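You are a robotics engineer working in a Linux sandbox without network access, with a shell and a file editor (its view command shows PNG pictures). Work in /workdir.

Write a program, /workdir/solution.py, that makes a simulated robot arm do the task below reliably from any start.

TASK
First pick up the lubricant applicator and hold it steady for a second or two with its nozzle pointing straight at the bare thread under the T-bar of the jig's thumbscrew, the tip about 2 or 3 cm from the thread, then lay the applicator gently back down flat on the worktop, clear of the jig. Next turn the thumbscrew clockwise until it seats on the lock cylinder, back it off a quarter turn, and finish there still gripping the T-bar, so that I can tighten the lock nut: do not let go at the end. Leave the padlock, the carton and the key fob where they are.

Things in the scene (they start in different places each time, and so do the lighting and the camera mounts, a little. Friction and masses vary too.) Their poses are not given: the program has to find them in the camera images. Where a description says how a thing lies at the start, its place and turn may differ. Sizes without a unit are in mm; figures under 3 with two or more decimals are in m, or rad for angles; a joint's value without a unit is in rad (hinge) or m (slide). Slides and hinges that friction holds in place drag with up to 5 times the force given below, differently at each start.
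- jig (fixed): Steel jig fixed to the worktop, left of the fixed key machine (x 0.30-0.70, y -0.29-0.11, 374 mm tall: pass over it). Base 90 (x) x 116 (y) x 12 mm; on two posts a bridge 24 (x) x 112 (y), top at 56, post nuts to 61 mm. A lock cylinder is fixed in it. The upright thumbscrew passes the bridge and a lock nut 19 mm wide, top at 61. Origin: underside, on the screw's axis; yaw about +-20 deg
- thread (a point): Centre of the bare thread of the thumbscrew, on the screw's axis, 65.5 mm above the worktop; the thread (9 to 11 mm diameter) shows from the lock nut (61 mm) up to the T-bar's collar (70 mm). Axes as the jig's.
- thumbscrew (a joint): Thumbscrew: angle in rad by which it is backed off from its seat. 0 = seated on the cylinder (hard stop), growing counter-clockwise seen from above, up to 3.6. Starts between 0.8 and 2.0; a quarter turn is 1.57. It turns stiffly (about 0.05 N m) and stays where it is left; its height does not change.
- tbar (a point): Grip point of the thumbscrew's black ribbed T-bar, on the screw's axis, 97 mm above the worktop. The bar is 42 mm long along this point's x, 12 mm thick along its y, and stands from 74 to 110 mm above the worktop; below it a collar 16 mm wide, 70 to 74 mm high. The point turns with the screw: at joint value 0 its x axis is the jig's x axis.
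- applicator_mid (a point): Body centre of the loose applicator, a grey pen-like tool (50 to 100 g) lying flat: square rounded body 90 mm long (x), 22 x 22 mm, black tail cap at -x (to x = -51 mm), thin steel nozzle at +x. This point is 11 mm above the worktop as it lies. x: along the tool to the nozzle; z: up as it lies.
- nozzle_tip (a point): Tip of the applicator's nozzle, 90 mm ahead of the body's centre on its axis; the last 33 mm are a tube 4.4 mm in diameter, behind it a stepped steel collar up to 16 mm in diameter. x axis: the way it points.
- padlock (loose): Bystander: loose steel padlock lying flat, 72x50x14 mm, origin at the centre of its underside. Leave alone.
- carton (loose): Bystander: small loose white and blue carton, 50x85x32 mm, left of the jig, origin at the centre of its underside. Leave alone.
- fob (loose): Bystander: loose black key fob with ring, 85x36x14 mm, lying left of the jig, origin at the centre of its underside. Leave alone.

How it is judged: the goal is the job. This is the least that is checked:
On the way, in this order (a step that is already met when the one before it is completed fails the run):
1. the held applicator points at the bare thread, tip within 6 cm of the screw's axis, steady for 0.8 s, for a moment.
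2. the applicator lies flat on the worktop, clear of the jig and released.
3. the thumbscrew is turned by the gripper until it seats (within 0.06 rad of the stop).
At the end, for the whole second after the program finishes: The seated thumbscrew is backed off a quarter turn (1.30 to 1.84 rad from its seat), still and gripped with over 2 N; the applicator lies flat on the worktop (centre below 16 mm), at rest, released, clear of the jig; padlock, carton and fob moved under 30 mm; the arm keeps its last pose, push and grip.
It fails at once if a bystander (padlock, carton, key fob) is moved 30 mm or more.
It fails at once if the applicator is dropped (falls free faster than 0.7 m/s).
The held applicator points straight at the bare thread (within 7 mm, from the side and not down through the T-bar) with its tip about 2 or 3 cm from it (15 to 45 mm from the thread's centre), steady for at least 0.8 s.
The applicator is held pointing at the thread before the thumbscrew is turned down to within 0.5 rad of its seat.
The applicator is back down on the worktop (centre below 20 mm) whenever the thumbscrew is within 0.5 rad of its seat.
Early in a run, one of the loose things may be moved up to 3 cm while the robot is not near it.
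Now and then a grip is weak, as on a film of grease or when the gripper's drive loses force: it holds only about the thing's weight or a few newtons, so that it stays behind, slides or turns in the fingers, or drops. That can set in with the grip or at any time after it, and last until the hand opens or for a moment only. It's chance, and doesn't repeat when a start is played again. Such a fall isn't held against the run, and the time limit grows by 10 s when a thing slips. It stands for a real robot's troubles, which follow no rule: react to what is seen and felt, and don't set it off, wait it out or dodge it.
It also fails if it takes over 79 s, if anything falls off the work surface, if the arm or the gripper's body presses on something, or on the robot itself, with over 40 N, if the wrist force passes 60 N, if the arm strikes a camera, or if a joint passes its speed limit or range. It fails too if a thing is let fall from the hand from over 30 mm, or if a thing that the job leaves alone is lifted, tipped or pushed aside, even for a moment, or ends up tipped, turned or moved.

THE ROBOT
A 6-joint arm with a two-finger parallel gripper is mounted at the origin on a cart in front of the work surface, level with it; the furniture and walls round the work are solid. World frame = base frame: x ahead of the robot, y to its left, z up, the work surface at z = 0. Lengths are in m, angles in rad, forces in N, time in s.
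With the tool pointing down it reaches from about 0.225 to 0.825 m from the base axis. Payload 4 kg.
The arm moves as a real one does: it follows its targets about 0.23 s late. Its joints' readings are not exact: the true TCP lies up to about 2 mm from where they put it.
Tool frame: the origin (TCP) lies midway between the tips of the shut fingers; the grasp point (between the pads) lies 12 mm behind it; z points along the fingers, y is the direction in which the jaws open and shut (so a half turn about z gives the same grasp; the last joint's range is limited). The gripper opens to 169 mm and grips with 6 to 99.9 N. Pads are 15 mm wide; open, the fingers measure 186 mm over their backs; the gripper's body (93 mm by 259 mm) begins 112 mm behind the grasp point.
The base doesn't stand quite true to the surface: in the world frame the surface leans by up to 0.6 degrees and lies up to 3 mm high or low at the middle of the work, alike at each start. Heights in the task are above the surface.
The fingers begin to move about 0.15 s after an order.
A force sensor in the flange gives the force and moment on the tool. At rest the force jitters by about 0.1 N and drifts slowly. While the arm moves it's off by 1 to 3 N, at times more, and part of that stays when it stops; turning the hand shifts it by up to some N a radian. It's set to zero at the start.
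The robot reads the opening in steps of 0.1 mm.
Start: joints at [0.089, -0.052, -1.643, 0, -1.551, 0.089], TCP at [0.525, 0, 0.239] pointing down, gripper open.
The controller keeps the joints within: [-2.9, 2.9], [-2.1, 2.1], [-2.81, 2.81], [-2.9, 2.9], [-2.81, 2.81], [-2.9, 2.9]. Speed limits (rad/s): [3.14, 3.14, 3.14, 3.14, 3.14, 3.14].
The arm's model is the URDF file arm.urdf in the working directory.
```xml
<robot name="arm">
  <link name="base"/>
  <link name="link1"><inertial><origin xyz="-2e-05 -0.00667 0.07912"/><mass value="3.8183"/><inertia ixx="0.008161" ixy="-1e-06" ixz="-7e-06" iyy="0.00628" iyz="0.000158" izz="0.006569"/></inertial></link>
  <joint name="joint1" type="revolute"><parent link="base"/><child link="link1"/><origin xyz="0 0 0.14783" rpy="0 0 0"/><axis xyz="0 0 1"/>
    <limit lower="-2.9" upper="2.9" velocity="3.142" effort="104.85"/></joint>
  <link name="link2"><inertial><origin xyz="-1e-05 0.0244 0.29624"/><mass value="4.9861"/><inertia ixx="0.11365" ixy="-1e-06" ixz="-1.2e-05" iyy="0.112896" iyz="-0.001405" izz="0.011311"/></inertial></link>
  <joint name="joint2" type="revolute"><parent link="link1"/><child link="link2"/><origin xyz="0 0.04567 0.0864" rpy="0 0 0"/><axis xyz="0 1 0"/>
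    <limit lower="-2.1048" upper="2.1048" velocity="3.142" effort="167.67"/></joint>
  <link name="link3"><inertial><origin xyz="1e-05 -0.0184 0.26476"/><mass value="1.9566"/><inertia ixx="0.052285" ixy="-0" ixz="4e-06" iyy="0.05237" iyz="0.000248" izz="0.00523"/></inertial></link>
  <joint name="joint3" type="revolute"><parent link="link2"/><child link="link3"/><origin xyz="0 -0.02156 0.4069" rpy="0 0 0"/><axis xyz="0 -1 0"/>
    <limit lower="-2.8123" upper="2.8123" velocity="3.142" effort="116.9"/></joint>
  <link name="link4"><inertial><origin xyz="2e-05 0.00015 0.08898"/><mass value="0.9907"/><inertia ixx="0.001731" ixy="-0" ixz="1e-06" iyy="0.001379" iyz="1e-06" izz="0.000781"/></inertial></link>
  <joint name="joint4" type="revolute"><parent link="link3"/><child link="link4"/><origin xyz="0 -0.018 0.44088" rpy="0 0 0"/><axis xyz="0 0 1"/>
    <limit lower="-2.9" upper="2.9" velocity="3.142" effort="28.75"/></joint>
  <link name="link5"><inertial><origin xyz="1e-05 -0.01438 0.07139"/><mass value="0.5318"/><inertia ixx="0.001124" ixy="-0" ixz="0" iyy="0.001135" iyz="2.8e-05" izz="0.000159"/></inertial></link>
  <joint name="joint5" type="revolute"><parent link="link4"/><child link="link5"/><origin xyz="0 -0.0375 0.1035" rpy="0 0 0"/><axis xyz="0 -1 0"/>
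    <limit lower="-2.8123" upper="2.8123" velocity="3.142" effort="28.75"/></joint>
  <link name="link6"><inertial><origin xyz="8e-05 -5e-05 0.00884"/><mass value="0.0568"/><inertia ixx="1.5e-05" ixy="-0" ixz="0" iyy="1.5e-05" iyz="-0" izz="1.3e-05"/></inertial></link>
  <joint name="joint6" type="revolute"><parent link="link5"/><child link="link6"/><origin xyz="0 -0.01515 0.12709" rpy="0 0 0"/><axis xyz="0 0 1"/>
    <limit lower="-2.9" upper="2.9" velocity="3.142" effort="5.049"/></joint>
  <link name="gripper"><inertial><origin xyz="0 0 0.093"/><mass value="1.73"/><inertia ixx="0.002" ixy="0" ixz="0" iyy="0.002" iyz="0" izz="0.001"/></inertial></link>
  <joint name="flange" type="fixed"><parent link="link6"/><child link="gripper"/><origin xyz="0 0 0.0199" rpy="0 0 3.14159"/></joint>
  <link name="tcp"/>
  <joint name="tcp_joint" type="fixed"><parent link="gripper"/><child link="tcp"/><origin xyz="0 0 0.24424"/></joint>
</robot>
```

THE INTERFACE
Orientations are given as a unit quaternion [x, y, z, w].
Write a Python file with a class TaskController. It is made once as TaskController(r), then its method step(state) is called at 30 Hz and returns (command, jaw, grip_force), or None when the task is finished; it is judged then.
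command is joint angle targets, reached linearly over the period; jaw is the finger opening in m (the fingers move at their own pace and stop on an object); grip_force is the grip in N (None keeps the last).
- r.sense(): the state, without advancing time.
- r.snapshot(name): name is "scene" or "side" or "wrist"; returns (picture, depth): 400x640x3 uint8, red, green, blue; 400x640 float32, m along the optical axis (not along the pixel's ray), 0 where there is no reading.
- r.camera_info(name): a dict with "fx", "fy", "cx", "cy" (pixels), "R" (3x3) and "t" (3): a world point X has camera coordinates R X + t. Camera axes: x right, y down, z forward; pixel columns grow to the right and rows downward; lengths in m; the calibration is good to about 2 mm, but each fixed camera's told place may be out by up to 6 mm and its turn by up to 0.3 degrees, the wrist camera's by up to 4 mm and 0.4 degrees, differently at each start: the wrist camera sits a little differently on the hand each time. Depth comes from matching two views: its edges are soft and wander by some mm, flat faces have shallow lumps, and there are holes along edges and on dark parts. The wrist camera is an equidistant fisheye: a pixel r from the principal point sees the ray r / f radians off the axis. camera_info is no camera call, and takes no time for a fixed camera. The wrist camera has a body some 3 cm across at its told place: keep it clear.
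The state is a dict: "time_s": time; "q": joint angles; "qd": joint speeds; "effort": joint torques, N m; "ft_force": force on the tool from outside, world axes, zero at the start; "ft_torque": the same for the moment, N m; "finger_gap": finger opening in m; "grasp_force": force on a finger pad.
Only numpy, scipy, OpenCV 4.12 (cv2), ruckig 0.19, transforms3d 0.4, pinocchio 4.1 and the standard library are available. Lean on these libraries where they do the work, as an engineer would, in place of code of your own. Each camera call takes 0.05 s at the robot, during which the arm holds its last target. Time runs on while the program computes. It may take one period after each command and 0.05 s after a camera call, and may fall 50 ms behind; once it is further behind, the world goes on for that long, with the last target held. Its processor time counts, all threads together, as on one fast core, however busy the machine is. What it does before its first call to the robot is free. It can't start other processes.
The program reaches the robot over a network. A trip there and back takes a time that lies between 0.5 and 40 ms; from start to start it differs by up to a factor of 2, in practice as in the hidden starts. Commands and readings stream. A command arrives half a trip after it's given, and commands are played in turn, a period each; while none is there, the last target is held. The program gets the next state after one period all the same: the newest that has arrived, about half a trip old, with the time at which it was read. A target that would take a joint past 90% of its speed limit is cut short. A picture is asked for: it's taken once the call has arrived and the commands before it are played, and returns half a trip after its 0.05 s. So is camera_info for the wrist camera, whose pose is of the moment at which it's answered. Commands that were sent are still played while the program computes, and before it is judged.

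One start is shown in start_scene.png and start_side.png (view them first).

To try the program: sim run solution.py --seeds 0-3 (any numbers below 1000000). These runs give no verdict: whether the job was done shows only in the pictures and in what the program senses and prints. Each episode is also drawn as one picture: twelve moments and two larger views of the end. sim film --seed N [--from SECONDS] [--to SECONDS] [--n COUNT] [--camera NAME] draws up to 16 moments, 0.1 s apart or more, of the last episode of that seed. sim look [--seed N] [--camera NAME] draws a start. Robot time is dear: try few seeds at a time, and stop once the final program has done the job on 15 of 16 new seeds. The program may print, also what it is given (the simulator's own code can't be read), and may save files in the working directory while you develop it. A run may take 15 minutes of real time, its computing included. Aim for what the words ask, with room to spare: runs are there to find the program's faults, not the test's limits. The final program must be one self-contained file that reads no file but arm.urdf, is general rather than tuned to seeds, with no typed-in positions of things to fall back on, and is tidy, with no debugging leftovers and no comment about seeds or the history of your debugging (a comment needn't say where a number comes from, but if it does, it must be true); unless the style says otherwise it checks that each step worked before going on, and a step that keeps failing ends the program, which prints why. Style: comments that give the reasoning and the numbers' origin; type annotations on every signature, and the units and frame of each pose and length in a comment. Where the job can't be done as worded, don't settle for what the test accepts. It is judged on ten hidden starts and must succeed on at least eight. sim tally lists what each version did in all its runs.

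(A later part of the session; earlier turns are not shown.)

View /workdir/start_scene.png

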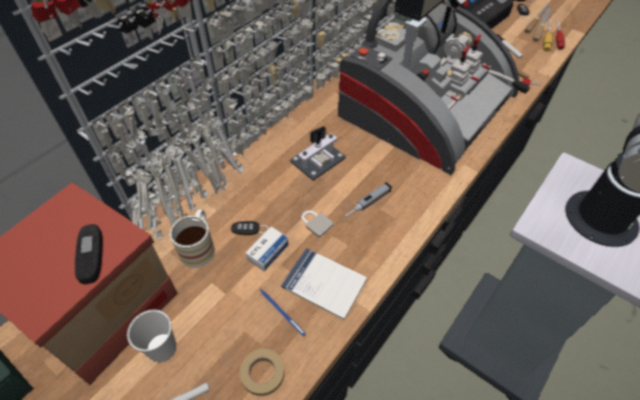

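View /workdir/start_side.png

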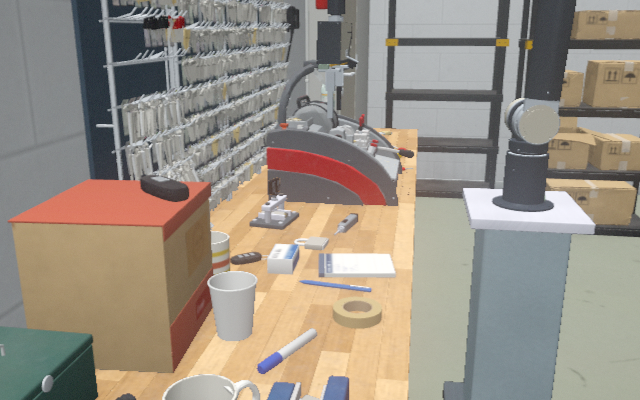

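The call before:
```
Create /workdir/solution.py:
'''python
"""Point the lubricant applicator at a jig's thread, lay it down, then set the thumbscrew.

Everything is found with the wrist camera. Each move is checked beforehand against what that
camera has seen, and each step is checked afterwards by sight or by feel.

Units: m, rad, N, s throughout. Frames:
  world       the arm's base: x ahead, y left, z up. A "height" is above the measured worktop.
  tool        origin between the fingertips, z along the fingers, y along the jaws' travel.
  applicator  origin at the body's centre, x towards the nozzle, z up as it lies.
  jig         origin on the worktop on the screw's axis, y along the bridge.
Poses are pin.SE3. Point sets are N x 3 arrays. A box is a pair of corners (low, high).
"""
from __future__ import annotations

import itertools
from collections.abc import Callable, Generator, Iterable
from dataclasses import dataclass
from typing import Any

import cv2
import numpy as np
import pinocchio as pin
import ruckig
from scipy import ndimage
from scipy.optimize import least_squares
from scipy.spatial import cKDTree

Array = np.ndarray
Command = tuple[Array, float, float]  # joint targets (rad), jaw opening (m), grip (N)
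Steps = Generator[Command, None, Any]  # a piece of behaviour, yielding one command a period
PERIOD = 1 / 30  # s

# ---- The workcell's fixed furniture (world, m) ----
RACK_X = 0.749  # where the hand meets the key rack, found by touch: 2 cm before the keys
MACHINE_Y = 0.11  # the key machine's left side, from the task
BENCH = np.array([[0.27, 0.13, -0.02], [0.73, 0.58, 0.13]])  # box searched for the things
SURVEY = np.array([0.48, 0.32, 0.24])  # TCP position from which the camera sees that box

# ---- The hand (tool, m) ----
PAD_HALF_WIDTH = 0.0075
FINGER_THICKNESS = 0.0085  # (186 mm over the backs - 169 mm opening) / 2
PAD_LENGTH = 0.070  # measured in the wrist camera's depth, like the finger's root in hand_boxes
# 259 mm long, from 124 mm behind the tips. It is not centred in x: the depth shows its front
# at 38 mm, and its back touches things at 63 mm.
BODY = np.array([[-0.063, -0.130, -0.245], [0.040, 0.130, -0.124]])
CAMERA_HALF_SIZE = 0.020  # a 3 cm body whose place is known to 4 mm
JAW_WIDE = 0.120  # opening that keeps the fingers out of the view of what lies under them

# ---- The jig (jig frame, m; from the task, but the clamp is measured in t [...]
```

```bash
cd /workdir; cat > dev/off.py <<'E'
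import sys,time,pickle;sys.path.insert(0,'/workdir')
from solution import *
np.set_printoptions(linewidth=220,precision=1,suppress=True)
arm=Arm()
def mk(d,n):
    cam=WristCamera(d['w0'][2],arm.pose(d['w0'][3]['q']));cam.calibrate(d['w0'][1],d['w0'][3]['finger_gap'])
    cam0=WristCamera(d['w0'][2],arm.pose(d['w0'][3]['q']))
    c=d[n][2];tcp=pin.SE3(c['R'],c['t']).inverse()*cam0.mount.inverse()
    t=time.process_time();v=View(cam,d[n][0],d[n][1],tcp,d[n][3]['finger_gap']);v.t=time.process_time()-t
    return v
if __name__=='__main__':
  for f,ns in [(f'sv{s}',['w1']) for s in range(12)]+[(f'cu{s}',['w1','a','b','c']) for s in(0,2,5,6)]:
    d=pickle.load(open(f'data/{f}.pkl','rb'));q=d['w1'][3]['q'];re=lambda T:arm.reaches(T,q)
    for n in ns:
      try:
        v=mk(d,n);t=[time.process_time()];tk=lambda:t.append(time.process_time())
        j=find_jig(v);a=find_screw_angle(v,j);tk();A=find_applicator(v,j);tk();ob=v.obstacles(A);tk()
        s=f"{f} {n} jig {j.translation*1e3} {np.degrees(heading(j)):.1f} {a:.2f} app {(A.translation-[0,0,v.worktop(A.translation)])*1e3} {np.degrees(heading(A)):.1f} p{np.degrees(A.rotation[2,0]):.1f} n{len(ob)}"
        if f[0]=='s':
            room=Room(ob,v.camera.mount.translation);g,gap=plan_grasp(room,A,re);tk();held=g.actInv(A)
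            b=plan_bearing(room,j,held,re);tk();far=aiming_pose(j,b,.058)
            r=plan_route(room,shifted(g,[0,0,.0545]),far*held.inverse(),.022,held);tk()
            pl=plan_resting_place(room,j,far,held,.29,re);tk();l=plan_lean(room,j,a,re);tk()
            s+=f"\n    grasp {held.translation*1e3} {np.degrees(hand_coordinates(g)[3:])} {gap} cl {room.for_body(g)*1e3:.0f} {room.for_fingers(g,gap)*1e3:.0f} b {b:.2f} route {len(r)} z{r[0].translation[2]:.3f} place {pl.translation*1e3} {heading(pl):.1f} lean {np.degrees(l)}"
        print(s,round(v.t*1e3),np.diff(t)*1e3)
      except StepFailed as e:print(f,n,'FAIL',e)
E
OMP_NUM_THREADS=1 python3 dev/off.py
```

```text
New file created successfully at /workdir/solution.py
```

```text
sv0 w1 jig [657.2 256.8  -2.2] -8.0 1.25 app [377.8 250.   11. ] -8.2 p-0.4 n9149
    grasp [10.  0. -6.] [-8.2  0.1  0.4] 0.044 cl 12 40 b -0.00 route 3 z0.059 place [470. 270.   0.] -0.1 lean [ -2.3 -21.8] 110 [18.6 61.8 22.   4.4 24.5 45.  33.9 92.8]
sv1 w1 jig [649.8 289.6  -0.8] -9.4 1.69 app [551.7 301.8  10.8] -151.9 p0.2 n9207
    grasp [-0. -0. -6.] [28.1 -0.1  0.2] 0.044 cl 36 29 b -0.00 route 3 z0.059 place [470. 350.   0.] -0.2 lean [ -0.  -19.5] 43 [14.8 74.3 23.2 10.9 24.1 41.8 35.8 80.4]
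sv2 w1 jig [595.4 384.3  -1.9] 17.6 1.38 app [518.8 360.6  10.8] -63.2 p0.1 n8394
    grasp [-0.  0. -6.] [-63.2  -0.1  -0. ] 0.037 cl 17 7 b -0.00 route 3 z0.058 place [410. 330.   0.] 0.3 lean [-0. -0.] 39 [16.4 79.3 24.2  3.8 30.7 44.  21.1 10.6]
sv3 w1 jig [601.9 241.   -2.2] -19.8 0.83 app [416.9 350.8  10.9] 170.1 p0.7 n8883
    grasp [-0. -0. -6.] [170.1   0.1   0.7] 0.044 cl 40 40 b -0.00 route 3 z0.059 place [430. 330.   0.] -0.3 lean [-0. -0.] 37 [18.2 67.9 23.   2.9 25.7 44.3 34.5 14.1]
sv4 w1 jig [597.8 239.2  -5.6] -13.0 1.64 app [521.9 322.7  10.9] -113.4 p-0.3 n9394
    grasp [ 0. -0. -6.] [-113.4    0.2   -0.1] 0.044 cl 19 19 b -0.00 route 3 z0.055 place [410. 270.   0.] -0.2 lean [-0. -0.] 37 [17.9 70.8 23.1  3.1 25.6 47.5 35.6 11.8]
sv5 w1 jig [605.5 336.7  -5.3] -26.0 1.34 app [544.1 240.1  11. ] 142.6 p0.5 n8542
    grasp [-1.1 -0.  -3.6] [142.6 -10.1 -13.3] 0.044 cl 14 24 b 0.30 route 3 z0.056 place [410. 350.   0.] -0.2 lean [-0.  -1.1] 36 [20.7 62.4 24.3 17.3 29.7 45.2 15.8  9. ]
sv6 w1 jig [535.9 265.5   1.5] 12.7 1.56 app [452.9 210.   10.8] 109.1 p0.7 n8892
    grasp [-0.  0. -6.] [109.1   0.6   0.2] 0.044 cl 14 17 b -0.15 route 3 z0.090 place [370. 250.   0.] -0.7 lean [-0. -0.] 42 [ 17.6  79.4  23.1   3.2  21.3 135.8  17.2  10.3]
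sv7 w1 jig [593.7 357.9  -1.4] 5.6 1.04 app [396.6 365.3  10.8] -65.6 p-0.1 n9165
    grasp [-0.  0. -6.] [-65.6   0.1   0. ] 0.044 cl 40 40 b -0.00 route 3 z0.060 place [410. 330.   0.] 0.1 lean [-0. -0.] 46 [19.4 77.5 24.6  2.9 30.4 42.3 22.7 10.4]
sv8 w1 jig [648.7 233.   -0.8] -23.7 1.67 app [463.8 333.5  10.8] -87.9 p-0.1 n8733
    grasp [-0. -0. -6.] [-87.9   0.1   0. ] 0.044 cl 40 40 b -0.00 route 3 z0.060 place [470. 290.   0.] -0.4 lean [ -6.9 -19.5] 44 [ 18.2  64.5  22.2   2.8  21.4  39.6  44.  101.8]
sv9 w1 jig [585.2 334.3  -0.3] 14.1 1.68 app [430.  334.   10.8] 56.3 p0.1 n9160
    grasp [ 0.  0. -6.] [56.3  0.  -0. ] 0.044 cl 40 40 b -0.00 route 3 z0.059 place [410. 270.   0.] 0.2 lean [-0. -0.] 35 [18.4 58.5 23.6  2.7 27.3 41.2 19.   8.6]
sv10 w1 jig [583.8 296.1  -3.9] -11.0 1.23 app [385.2 351.5  10.9] -5.7 p-0.3 n9273
    grasp [ 0. -0. -6.] [-5.7  0.   0.3] 0.044 cl 40 40 b -0.00 route 3 z0.057 place [390. 330.   0.] -0.2 lean [-0. -0.] 36 [16.6 67.6 24.6  2.9 29.9 45.2 22.5  9.5]
sv11 w1 jig [639.6 234.7  -4.6] -36.0 1.92 app [500.1 270.7  10.9] 150.4 p0.4 n8624
    grasp [-0.  0. -6.] [150.4   0.2   0.3] 0.044 cl 18 40 b -0.00 route 3 z0.056 place [490. 350.   0.] -0.6 lean [ -6.9 -16. ] 39 [17.1 74.3 23.6  3.4 23.7 45.5 35.4 94.5]
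cu0 w1 jig [657.1 256.7  -2.1] -8.0 1.18 app [377.7 249.8  10.9] -8.1 p-0.7 n9092 38 [25.8 69.7 23.8]
cu0 a jig [656.3 255.7  -1. ] -8.0 1.19 app [379.9 231.6  10.8] -8.6 p-0.4 n2738 36 [26.3 76.5  9. ]
cu0 b FAIL the applicator is not to be seen
cu0 c jig [659.1 254.9  -0.4] -8.0 1.17 app [383.  231.8  10.9] -8.6 p-0.0 n2387 45 [ 27.  103.2  11. ]
cu2 w1 jig [595.5 384.4  -1.9] 17.5 1.44 app [518.7 360.3  10.8] -63.4 p0.0 n8318 41 [20.  77.8 25.4]
cu2 a jig [596.  386.3  -1.3] 17.6 1.39 app [519.2 361.3  10.8] -64.2 p-0.3 n2997 34 [26.6 82.2  8.9]
cu2 b jig [596.4 385.2  -1.3] 17.5 1.40 app [519.2 361.3  10.7] -64.0 p-0.2 n5553 40 [18.4 67.  17.2]
cu2 c jig [595.4 384.8  -1.3] 17.5 1.39 app [519.1 360.6  10.8] -63.5 p-0.6 n1640 37 [19.8 79.4  5.3]
cu5 w1 jig [605.5 336.8  -5.2] -25.9 1.32 app [544.2 239.9  10.8] 142.2 p0.4 n8486 56 [ 31.1 126.   34. ]
cu5 a jig [605.1 338.7  -4.2] -26.0 1.30 app [517.  253.8  11. ] 143.2 p0.4 n4237 49 [ 28.7 114.5  15.7]
cu5 b jig [606.2 337.7  -4.2] -26.1 1.33 app [518.8 252.4  11. ] 142.8 p0.7 n4769 52 [ 29.6 118.1  20. ]
cu5 c jig [605.7 336.8  -4.2] -26.0 1.31 app [517.9 252.9  11.1] 142.5 p0.3 n2054 49 [ 31.9 113.3   8.9]
cu6 w1 jig [535.9 265.8   1.5] 12.7 1.58 app [453.1 210.   10.7] 109.2 p0.8 n8798 56 [ 28.  108.5  33.1]
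cu6 a jig [535.9 265.1   2. ] 12.8 1.61 app [476.8 206.9  10.8] 108.7 p0.3 n2281 53 [31.2 99.5  9.7]
cu6 b jig [536.9 265.2   2. ] 12.7 1.55 app [477.7 207.9  10.8] 109.5 p0.5 n6679 64 [ 30.3 108.6  28.9]
cu6 c jig [537.6 264.5   2.1] 12.7 1.55 app [478.4 207.6  10.9] 108.7 p0.3 n2666 50 [ 32.5 120.5  13.3]
```

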